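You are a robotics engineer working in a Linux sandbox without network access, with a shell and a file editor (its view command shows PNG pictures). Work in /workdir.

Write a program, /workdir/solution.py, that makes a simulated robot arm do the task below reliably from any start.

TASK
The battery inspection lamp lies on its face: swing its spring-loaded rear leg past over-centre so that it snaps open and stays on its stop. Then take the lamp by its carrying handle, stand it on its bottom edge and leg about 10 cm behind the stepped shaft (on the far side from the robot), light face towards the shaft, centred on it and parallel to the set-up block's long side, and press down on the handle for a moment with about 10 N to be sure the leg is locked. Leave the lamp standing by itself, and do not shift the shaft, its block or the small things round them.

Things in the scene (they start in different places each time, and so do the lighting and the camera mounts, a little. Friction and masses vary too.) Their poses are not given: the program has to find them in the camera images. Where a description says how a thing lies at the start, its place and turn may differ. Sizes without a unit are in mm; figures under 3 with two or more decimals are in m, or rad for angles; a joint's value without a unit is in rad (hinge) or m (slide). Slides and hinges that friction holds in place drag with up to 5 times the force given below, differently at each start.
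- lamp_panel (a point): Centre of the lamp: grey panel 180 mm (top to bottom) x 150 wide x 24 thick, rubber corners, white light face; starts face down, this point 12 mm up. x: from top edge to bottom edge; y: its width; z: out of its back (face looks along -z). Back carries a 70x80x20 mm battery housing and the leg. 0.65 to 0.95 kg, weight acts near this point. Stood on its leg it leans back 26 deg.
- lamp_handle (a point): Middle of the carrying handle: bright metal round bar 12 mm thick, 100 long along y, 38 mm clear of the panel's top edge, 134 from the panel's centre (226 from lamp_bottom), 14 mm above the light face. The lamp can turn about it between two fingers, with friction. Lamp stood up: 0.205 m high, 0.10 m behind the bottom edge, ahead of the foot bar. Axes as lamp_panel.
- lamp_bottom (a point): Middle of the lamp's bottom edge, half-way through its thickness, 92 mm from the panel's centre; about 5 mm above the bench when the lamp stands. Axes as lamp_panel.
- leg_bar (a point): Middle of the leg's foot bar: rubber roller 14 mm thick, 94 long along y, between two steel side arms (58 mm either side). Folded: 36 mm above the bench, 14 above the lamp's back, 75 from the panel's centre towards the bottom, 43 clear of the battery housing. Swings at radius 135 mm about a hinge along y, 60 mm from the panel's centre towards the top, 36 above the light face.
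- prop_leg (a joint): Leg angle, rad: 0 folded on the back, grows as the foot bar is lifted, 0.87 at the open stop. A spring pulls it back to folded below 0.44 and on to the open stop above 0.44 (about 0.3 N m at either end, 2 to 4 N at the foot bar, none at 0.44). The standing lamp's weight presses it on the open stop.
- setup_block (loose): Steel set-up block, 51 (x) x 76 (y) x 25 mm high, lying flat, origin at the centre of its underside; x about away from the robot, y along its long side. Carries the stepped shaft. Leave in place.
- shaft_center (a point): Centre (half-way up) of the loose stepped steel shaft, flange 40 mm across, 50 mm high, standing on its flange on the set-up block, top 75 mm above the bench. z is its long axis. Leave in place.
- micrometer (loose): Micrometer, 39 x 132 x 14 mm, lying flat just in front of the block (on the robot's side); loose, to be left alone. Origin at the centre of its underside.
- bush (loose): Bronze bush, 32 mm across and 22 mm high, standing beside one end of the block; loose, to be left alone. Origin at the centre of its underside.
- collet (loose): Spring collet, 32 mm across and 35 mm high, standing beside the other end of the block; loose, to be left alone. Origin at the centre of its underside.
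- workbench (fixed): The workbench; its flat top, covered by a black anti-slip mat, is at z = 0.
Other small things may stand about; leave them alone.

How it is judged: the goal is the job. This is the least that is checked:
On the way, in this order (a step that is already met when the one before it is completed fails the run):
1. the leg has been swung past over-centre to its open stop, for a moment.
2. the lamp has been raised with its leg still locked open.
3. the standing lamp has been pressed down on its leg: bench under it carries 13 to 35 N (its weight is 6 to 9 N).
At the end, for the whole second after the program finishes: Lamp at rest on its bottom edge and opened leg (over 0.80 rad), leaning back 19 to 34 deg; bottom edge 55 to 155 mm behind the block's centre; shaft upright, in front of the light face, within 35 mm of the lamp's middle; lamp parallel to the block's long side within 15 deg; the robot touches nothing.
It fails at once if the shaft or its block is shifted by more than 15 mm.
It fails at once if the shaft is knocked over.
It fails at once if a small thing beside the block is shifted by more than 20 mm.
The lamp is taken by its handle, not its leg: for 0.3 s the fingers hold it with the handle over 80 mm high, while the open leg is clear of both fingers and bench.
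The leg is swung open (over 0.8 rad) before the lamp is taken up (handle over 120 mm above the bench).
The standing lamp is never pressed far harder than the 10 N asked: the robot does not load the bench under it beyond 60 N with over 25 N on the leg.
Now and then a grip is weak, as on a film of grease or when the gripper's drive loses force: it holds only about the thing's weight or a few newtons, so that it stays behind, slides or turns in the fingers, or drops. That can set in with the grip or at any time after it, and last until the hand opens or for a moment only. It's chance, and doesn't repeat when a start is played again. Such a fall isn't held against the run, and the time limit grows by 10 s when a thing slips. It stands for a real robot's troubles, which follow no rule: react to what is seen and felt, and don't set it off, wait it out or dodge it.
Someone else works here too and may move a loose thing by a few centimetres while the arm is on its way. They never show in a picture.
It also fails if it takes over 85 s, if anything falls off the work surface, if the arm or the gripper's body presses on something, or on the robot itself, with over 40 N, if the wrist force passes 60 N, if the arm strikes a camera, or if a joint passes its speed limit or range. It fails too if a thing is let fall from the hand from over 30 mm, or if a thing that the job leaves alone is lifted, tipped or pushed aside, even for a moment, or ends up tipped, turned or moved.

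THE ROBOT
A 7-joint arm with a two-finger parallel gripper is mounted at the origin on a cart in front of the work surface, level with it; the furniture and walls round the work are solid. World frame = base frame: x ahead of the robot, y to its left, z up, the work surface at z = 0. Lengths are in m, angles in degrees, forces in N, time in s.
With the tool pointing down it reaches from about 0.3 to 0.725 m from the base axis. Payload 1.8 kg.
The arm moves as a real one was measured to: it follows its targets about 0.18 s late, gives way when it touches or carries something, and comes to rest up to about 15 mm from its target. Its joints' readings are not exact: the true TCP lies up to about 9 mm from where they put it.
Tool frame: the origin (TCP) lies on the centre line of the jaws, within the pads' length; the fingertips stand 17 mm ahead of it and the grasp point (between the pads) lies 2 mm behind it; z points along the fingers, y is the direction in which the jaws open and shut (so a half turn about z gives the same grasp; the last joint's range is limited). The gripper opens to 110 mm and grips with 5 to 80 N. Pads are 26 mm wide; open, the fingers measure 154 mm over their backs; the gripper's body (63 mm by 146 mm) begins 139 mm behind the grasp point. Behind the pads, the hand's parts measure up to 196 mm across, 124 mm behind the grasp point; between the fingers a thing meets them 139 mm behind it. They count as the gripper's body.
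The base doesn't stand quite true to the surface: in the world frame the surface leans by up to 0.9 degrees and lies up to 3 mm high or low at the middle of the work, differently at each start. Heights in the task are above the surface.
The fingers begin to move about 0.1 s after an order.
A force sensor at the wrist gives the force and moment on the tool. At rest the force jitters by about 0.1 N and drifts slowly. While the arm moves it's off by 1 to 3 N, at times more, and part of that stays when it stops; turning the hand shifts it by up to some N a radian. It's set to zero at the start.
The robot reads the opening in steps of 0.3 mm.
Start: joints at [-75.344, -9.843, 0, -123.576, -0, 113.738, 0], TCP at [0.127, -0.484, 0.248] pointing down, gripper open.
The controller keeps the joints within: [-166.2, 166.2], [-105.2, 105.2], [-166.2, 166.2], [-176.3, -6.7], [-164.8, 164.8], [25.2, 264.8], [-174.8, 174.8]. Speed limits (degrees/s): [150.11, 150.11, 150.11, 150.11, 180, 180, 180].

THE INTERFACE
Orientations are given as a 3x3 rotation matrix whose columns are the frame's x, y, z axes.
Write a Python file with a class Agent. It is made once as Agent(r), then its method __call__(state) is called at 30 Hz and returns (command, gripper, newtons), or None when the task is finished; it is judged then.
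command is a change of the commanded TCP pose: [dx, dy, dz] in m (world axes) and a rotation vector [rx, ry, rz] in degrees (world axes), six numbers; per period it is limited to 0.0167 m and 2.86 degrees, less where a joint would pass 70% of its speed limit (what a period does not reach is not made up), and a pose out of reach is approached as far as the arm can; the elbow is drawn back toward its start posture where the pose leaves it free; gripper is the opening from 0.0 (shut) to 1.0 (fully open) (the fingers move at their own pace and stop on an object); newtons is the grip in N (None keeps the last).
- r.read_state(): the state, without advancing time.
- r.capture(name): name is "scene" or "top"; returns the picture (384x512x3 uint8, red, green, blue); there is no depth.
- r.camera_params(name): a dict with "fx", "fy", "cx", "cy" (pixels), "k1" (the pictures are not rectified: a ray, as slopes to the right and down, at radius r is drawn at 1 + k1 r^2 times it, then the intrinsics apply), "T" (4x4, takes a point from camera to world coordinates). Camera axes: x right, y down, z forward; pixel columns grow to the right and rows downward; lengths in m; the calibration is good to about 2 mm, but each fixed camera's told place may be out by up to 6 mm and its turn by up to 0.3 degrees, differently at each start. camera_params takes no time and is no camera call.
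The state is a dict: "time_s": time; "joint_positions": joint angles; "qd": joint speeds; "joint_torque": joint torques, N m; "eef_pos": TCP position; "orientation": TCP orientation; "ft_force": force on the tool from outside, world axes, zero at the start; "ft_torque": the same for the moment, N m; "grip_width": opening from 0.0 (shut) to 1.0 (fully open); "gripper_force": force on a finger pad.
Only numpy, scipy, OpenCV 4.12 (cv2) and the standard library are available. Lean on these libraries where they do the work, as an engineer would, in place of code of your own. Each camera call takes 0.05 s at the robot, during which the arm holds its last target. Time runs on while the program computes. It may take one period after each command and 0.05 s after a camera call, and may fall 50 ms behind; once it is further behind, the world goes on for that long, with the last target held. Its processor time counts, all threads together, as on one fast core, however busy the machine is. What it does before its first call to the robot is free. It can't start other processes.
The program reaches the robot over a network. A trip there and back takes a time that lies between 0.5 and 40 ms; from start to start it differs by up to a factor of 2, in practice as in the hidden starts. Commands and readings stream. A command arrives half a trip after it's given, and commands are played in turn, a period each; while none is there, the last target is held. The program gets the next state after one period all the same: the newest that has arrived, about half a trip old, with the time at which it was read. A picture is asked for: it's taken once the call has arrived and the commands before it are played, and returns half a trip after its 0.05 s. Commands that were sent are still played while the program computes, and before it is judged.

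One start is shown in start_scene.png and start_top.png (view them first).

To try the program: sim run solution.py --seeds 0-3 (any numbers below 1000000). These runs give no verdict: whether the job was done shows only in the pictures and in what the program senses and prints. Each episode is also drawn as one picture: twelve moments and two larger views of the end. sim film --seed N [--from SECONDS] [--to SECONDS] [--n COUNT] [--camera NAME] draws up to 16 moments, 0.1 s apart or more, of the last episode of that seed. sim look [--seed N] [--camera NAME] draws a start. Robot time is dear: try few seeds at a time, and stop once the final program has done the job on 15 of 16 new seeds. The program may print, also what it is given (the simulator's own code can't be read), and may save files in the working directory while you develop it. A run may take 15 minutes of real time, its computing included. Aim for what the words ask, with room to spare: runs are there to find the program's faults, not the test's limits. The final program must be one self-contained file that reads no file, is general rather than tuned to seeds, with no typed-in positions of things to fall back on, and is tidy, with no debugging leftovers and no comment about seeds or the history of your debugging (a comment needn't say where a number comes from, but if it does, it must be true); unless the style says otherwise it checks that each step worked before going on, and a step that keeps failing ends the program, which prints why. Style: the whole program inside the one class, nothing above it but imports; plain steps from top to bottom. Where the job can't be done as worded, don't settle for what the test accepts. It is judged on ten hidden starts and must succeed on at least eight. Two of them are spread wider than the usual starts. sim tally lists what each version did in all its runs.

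View /workdir/start_scene.png

View /workdir/start_top.png

```bash
cd /workdir; ls -la; sim --help; sim run --help; sim film --help; sim look --help; nproc; python3 -c "import cv2,scipy,numpy;print(cv2.__version__,scipy.__version__,numpy.__version__)"
```

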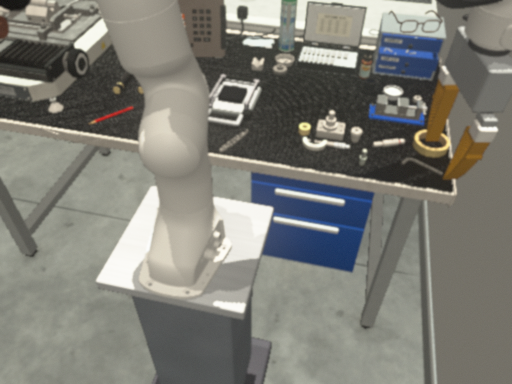

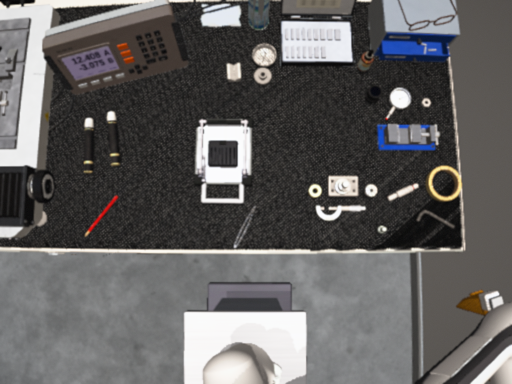

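```text
total 572
drwxr-xr-x  3 agent agent   4096 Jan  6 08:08 .
drwxr-xr-x 23 root  root    4096 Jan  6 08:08 ..
drwxr-xr-x  2 agent agent   4096 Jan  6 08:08 pics
-rw-r--r--  1 agent agent 276548 Jan  1  1970 start_scene.png
-rw-r--r--  1 agent agent 293681 Jan  1  1970 start_top.png
usage: sim [-h] {run,look,film,tally} ...

positional arguments:
  {run,look,film,tally}

options:
  -h, --help            show this help message and exit
usage: sim run [-h] [--seeds SEEDS] [--film] program

positional arguments:
  program

options:
  -h, --help     show this help message and exit
  --seeds SEEDS
  --film
usage: sim film [-h] [--seed SEED] [--from START] [--to STOP] [--n N]
                [--camera CAMERA]

options:
  -h, --help       show this help message and exit
  --seed SEED
  --from START
  --to STOP
  --n N
  --camera CAMERA
usage: sim look [-h] [--seed SEED] [--camera CAMERA]

options:
  -h, --help       show this help message and exit
  --seed SEED
  --camera CAMERA
4
4.12.0 1.16.1 2.3.5
```

```bash
cd /workdir; cat > probe.py <<'E'
import numpy as np, cv2, pickle, time
class Agent:
    def __init__(s,r):
        s.r=r
    def __call__(s,st):
        d={'st':st}
        for n in ('top','scene'):
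            d[n]=[s.r.capture(n) for _ in range(2)]; d[n+'p']=s.r.camera_params(n)
        print(st); print(d['topp']); print(d['scenep'])
        import os
        k=len([f for f in os.listdir('data') if f.startswith('s')])
        pickle.dump(d,open('data/s%02d.pkl'%k,'wb'))
        return None
E
mkdir -p data; time sim run probe.py --seeds 0-1; ls data pics; sim look --seed 2; sim look --seed 2 --camera xx; sim tally
```

```text
seed 0: ran (1.59 s)
  peaks (forces smoothed over 0.04 s; joint_speed as a share of its limit): {'wrist_N': 0.1, 'joint_speed': 0.0}
  printed:
    {'time_s': 0.0, 'joint_positions': array([-7.53440393e+01, -9.91271684e+00,  1.92964489e-04, -1.23522509e+02,
           -7.80250454e-06,  1.13715562e+02,  1.87204879e-04]), 'qd': array([-0.0481044 , -0.05334531, -0.04507667, -0.01471912,  0.02720228,
            0.08314012,  0.00172558]), 'joint_torque': array([ -0.08228611, -26.42086847,  -0.23289102,  24.97430093,
             0.75073155,   2.64066374,   0.15287755]), 'eef_pos': array([ 0.12660483, -0.48409835,  0.2491478 ]), 'orientation': array([[ 2.53014069e-01, -9.67462487e-01,  4.66398298e-04],
           [-9.67460838e-01, -2.53014499e-01, -1.78614813e-03],
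           [ 1.84603685e-03,  6.98519238e-07, -9.99998296e-01]]), 'ft_force': array([0., 0., 0.]), 'ft_torque': array([-0.00185138, -0.00119754, -0.00278477]), 'gripper_force': 0.0, 'grip_width': 1.000841628959276}
    {'fx': 430.534989619014, 'fy': 430.534989619014, 'cx': 251.82946823669934, 'cy': 189.25659861733277, 'k1': -0.13510067768710618, 'T': array([[ 0.00261731, -0.98785332,  0.15536721,  0.31507553],
           [-0.99997665, -0.0016047 ,  0.00664255, -0.01749275],
           [-0.00631255, -0.15538097, -0.98783445,  1.11927802],
           [ 0.        ,  0.        ,  0.        ,  1.        ]])}
    {'fx': 448.3884788750713, 'fy': 448.3884788750713, 'cx': 255.19428304111395, 'cy': 195.02428425538156, 'k1': 0.03752868223163795, 'T': array([[ 0.20571879, -0.69386358,  0.69009646, -0.59492916],
           [-0.97807425, -0.12242475,  0.16847235, -0.30958588],
           [-0.03241194, -0.7096235 , -0.70383517,  0.78984231],
           [ 0.        ,  0.        ,  0.        ,  1.        ]])}
seed 1: ran (1.6 s)
  peaks (forces smoothed over 0.04 s; joint_speed as a share of its limit): {'wrist_N': 0.15, 'joint_speed': 0.0}
  printed:
    {'time_s': 0.0, 'joint_positions': array([-7.53439428e+01, -9.91315135e+00,  2.36102722e-05, -1.23522738e+02,
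            3.24141317e-05,  1.13715754e+02, -4.47576462e-05]), 'qd': array([-0.05096876, -0.01191886,  0.05426696,  0.01986407,  0.01878461,
            0.06663031,  0.01871257]), 'joint_torque': array([  0.30647085, -26.5551914 ,   0.23460141,  24.97824729,
             0.80372476,   2.63544775,   0.15225139]), 'eef_pos': array([ 0.12660449, -0.48409855,  0.24915   ]), 'orientation': array([[ 2.53016521e-01, -9.67461844e-01,  4.69264628e-04],
           [-9.67460183e-01, -2.53016956e-01, -1.79256616e-03],
           [ 1.85297127e-03, -4.45990347e-07, -9.99998283e-01]]), 'ft_force': array([0., 0., 0.]), 'ft_torque': array([ 0.00274804, -0.0062874 ,  0.00186019]), 'gripper_force': 0.0, 'grip_width': 1.000841628959276}
    {'fx': 430.534989619014, 'fy': 430.534989619014, 'cx': 251.82946823669934, 'cy': 189.25659861733277, 'k1': -0.13510067768710618, 'T': array([[-0.01910607, -0.99239693,  0.12158656,  0.32838666],
           [-0.99980917,  0.01846873, -0.00636682, -0.01792498],
           [ 0.00407286, -0.121685  , -0.99256041,  1.11445399],
           [ 0.        ,  0.        ,  0.        ,  1.        ]])}
    {'fx': 448.3884788750713, 'fy': 448.3884788750713, 'cx': 255.19428304111395, 'cy': 195.02428425538156, 'k1': 0.03752868223163795, 'T': array([[ 0.23020444, -0.68899317,  0.68723673, -0.569041  ],
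           [-0.97312003, -0.15820664,  0.1673561 , -0.28394299],
           [-0.0065818 , -0.70728995, -0.70689293,  0.80572106],
           [ 0.        ,  0.        ,  0.        ,  1.        ]])}
2 run
data:
s00.pkl
s01.pkl

pics:
picture: /workdir/pics/look_1.png
version 1, probe.py: 2 runs, on seeds 0-1; peak wrist force 0 N, highest fall 0 mm, largest shift of a thing to be left alone 0 mm
The program as it stands hasn't run.

real	0m31.045s
user	0m0.046s
sys	0m0.000s
refused: cameras: scene, top
```

```bash
cd /workdir; for s in 3 4 5 6 7 8 9 10; do sim look --seed $s --camera top; done; sim look --seed 3 --camera scene; python3 -c "
import cv2,glob
for f in sorted(glob.glob('pics/*')): print(f,cv2.imread(f).shape)"
```

View /workdir/pics/look_1.png

```text
picture: /workdir/pics/look_3.png
picture: /workdir/pics/look_4.png
picture: /workdir/pics/look_5.png
picture: /workdir/pics/look_6.png
picture: /workdir/pics/look_7.png
picture: /workdir/pics/look_8.png
picture: /workdir/pics/look_9.png
picture: /workdir/pics/look_10.png
picture: /workdir/pics/look_11.png
pics/look_1.png (384, 512, 3)
pics/look_10.png (384, 512, 3)
pics/look_11.png (384, 512, 3)
pics/look_3.png (384, 512, 3)
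pics/look_4.png (384, 512, 3)
pics/look_5.png (384, 512, 3)
pics/look_6.png (384, 512, 3)
pics/look_7.png (384, 512, 3)
pics/look_8.png (384, 512, 3)
pics/look_9.png (384, 512, 3)
```

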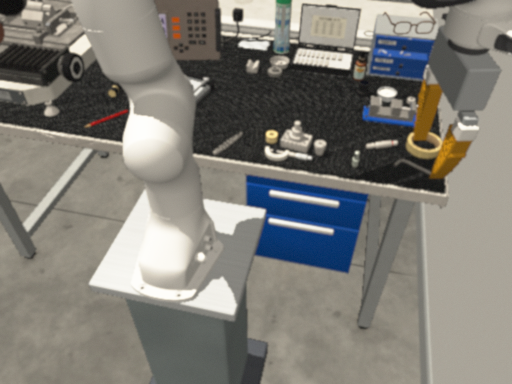

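```bash
cd /workdir; python3 -c "
import cv2,numpy as np,pickle
ims=[cv2.imread('pics/look_%d.png'%i) for i in range(3,11)]
ims=[cv2.resize(i[20:270,110:460],None,fx=1.8,fy=1.8,interpolation=cv2.INTER_CUBIC) for i in ims]
ims.append(cv2.resize(pickle.load(open('data/s01.pkl','rb'))['top'][0][20:270,110:460,::-1].copy(),None,fx=1.8,fy=1.8,interpolation=cv2.INTER_CUBIC))
cv2.imwrite('m.png',np.vstack([np.hstack(ims[i:i+3]) for i in (0,3,6)]))
a=cv2.imread('start_top.png')
cv2.imwrite('z.png',cv2.resize(a[100:240,180:400],None,fx=7,fy=7,interpolation=cv2.INTER_CUBIC))
a=cv2.imread('start_scene.png')
cv2.imwrite('z2.png',cv2.resize(a[50:190,180:400],None,fx=7,fy=7,interpolation=cv2.INTER_CUBIC))
"
```

View /workdir/m.png

View /workdir/z.png

View /workdir/z2.png

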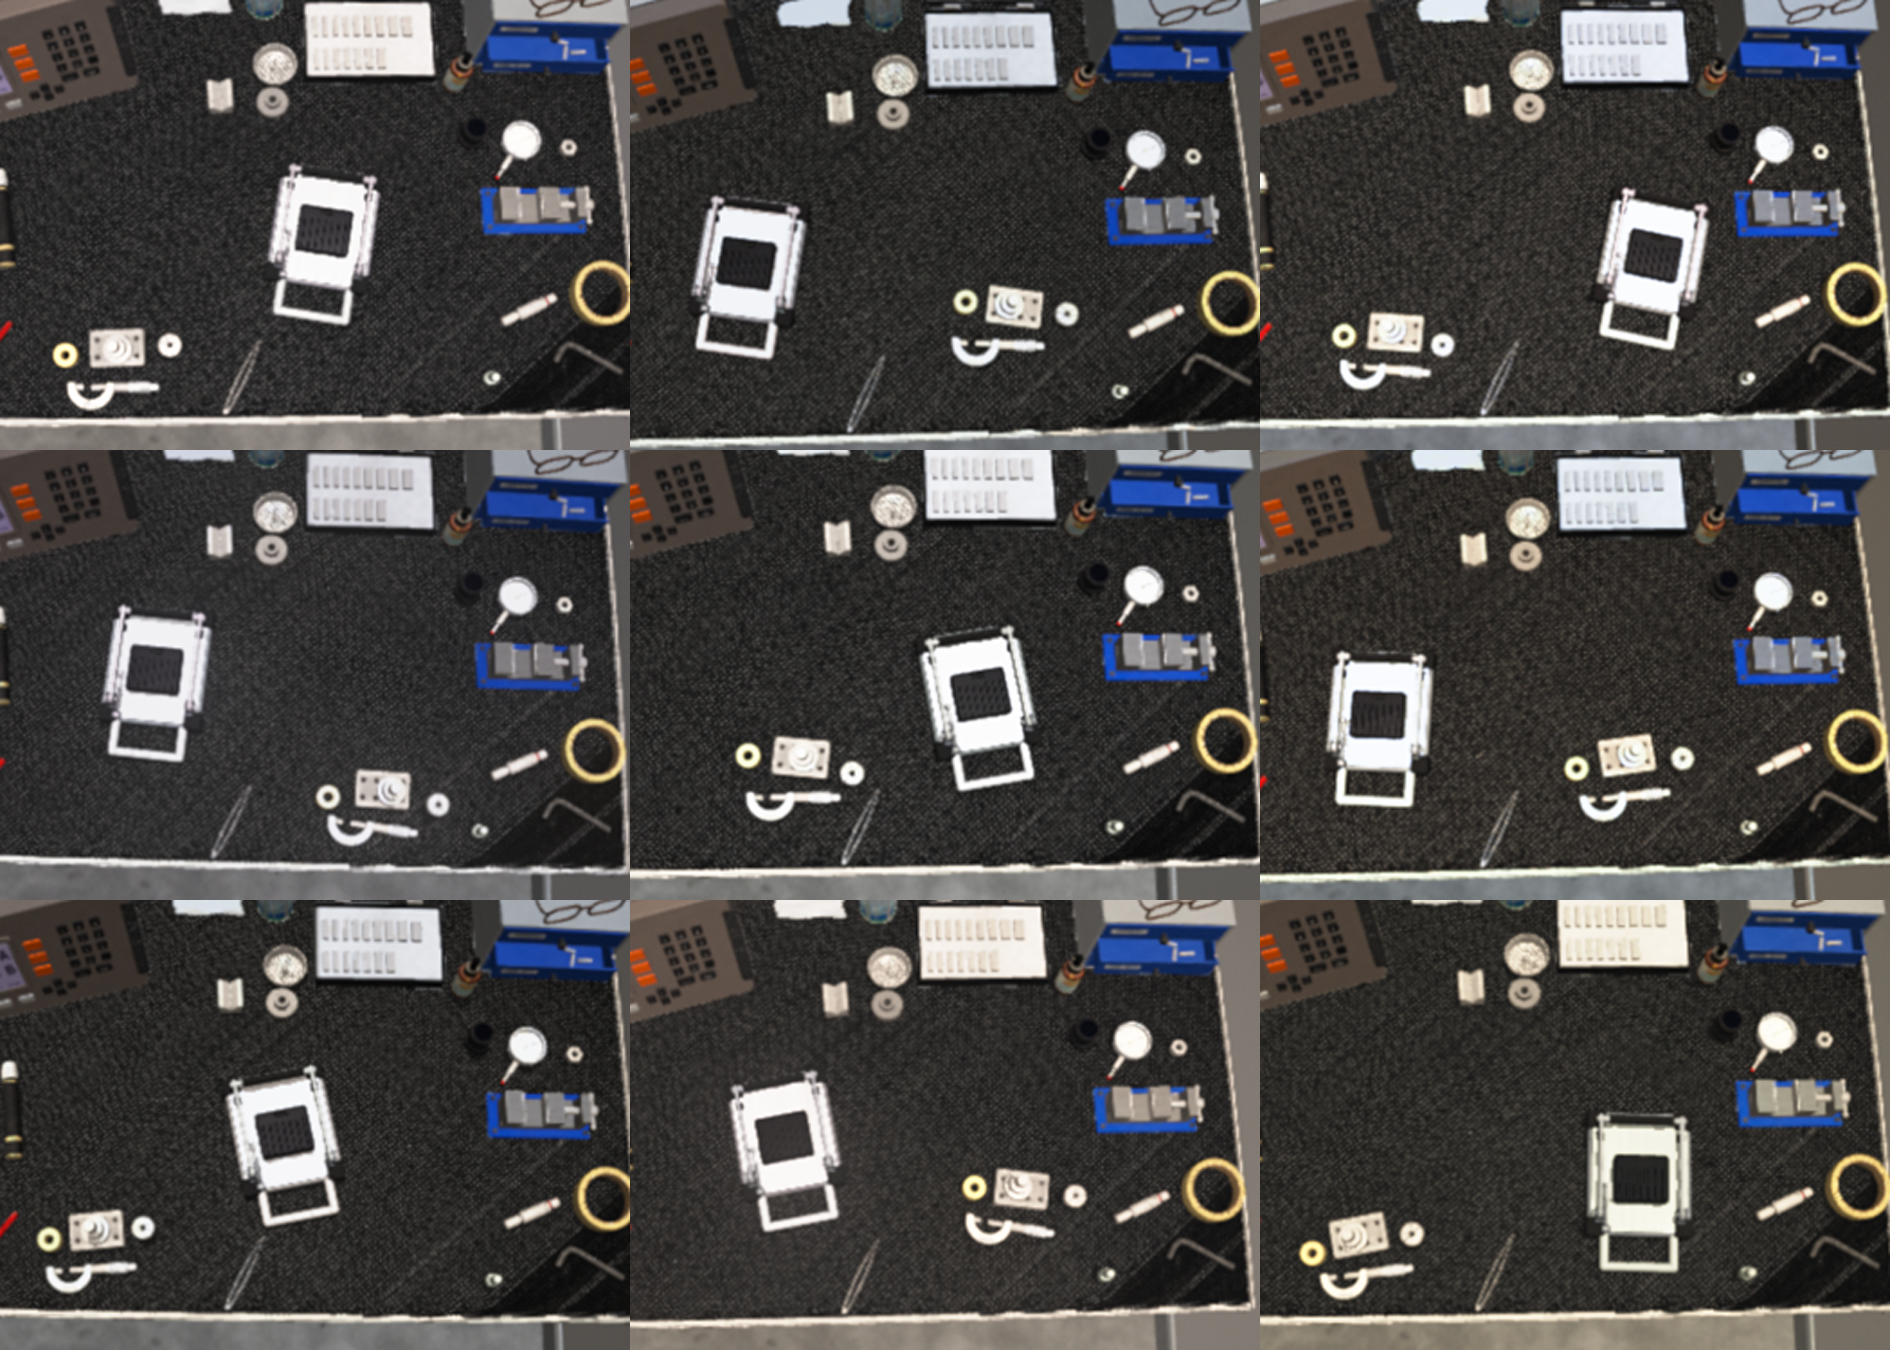

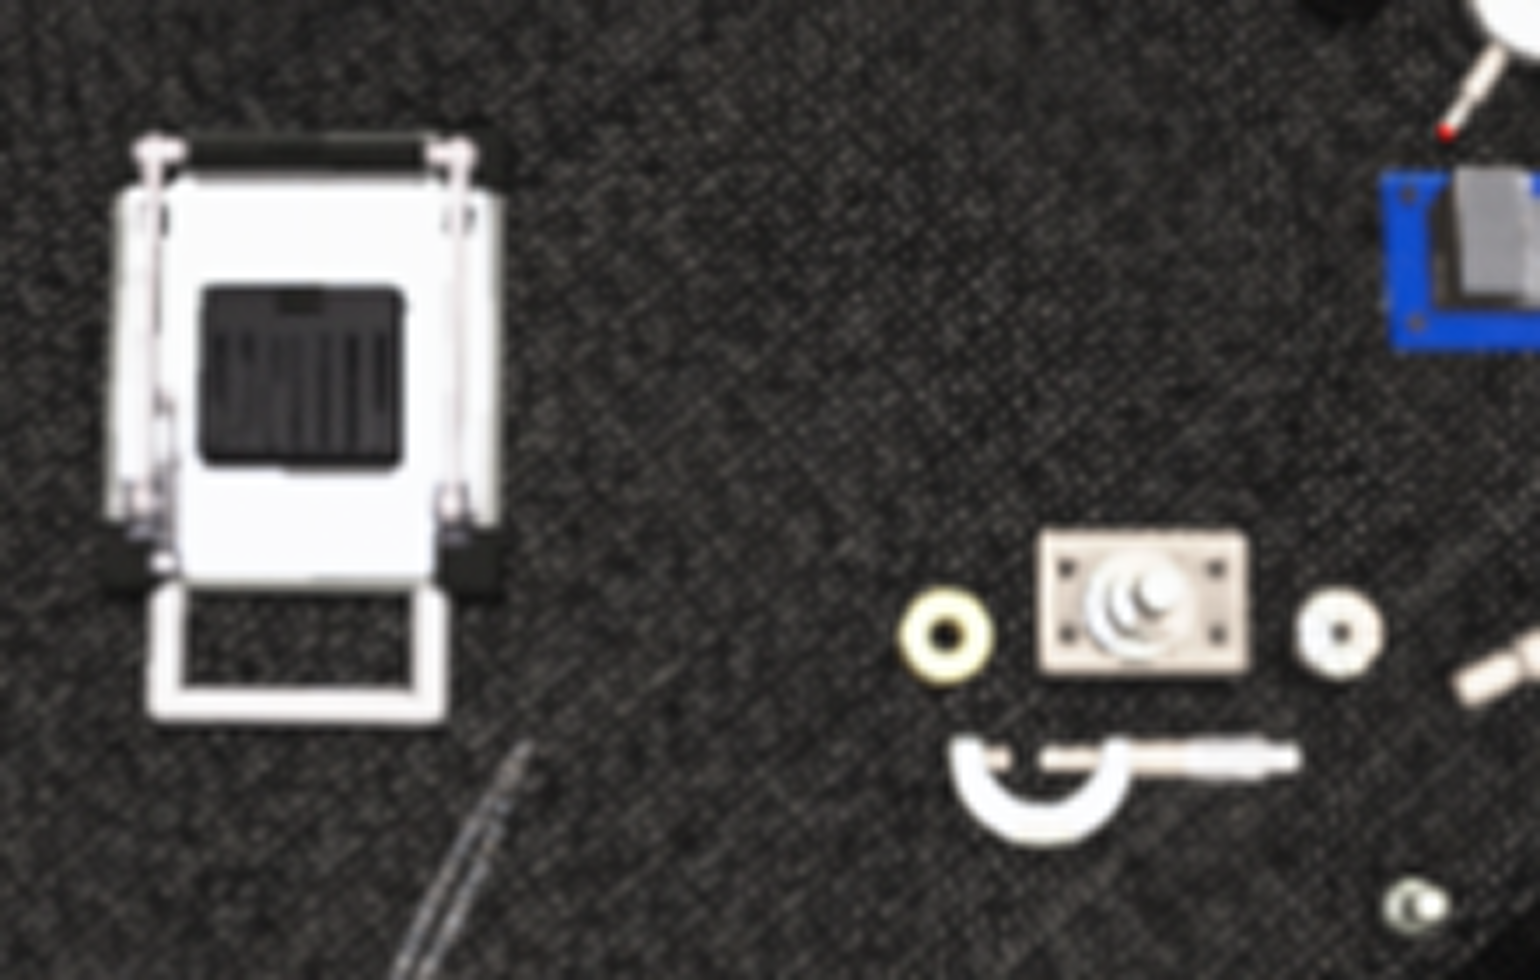

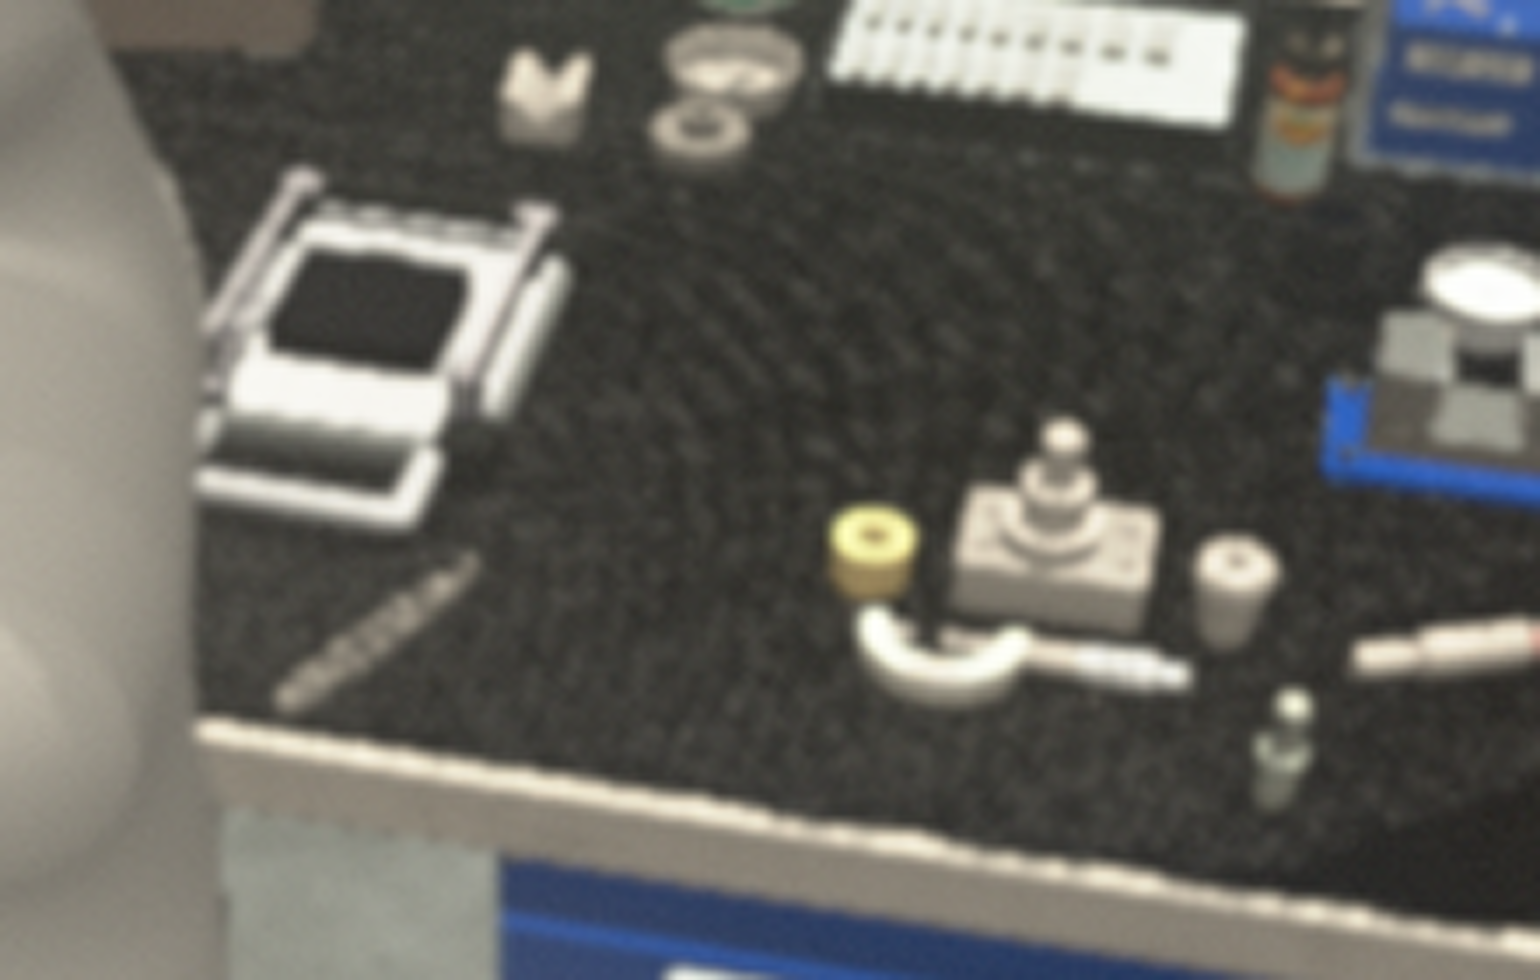

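```bash
cd /workdir; cat > vis.py <<'E'
import numpy as np, cv2, pickle
def proj(c,P):
    T=c['T']; q=(P-T[:3,3])@T[:3,:3]; s=q[...,:2]/q[...,2:]
    s=s*(1+c['k1']*(s**2).sum(-1,keepdims=True))
    return s*[c['fx'],c['fy']]+[c['cx'],c['cy']]
def rect(img,c,x0,y0,z,yaw=0,h=0.16,w=0.11,res=0.0003):
    a=np.arange(h,-h,-res); b=np.arange(w,-w,-res)
    A,B=np.meshgrid(a,b,indexing='ij')
    P=np.stack([x0+A*np.cos(yaw)-B*np.sin(yaw),y0+A*np.sin(yaw)+B*np.cos(yaw),z+0*A],-1)
    uv=proj(c,P).astype(np.float32)
    o=cv2.remap(img,uv[...,0],uv[...,1],cv2.INTER_CUBIC)[...,::-1].copy()
    for k in np.arange(-0.3,0.3,0.02):
        col=(0,0,255) if abs(k)<1e-6 else (0,160,0)
        i=int(round((h-k)/res)); j=int(round((w-k)/res))
        cv2.line(o,(0,i),(o.shape[1],i),col,1); cv2.line(o,(j,0),(j,o.shape[0]),col,1)
    return o
E
python3 -c "
from vis import *
o=[]
for k in (0,1):
    d=pickle.load(open('data/s0%d.pkl'%k,'rb'))
    o.append(rect(d['top'][0],d['topp'],0.55,0,0.024,h=.3,w=.45,res=.001))
    print(np.std(d['top'][0].astype(float)-d['top'][1]))
cv2.imwrite('z.png',np.hstack(o))
"
```

View /workdir/z.png

```text
0.953238360346114
0.9660867889052211
```

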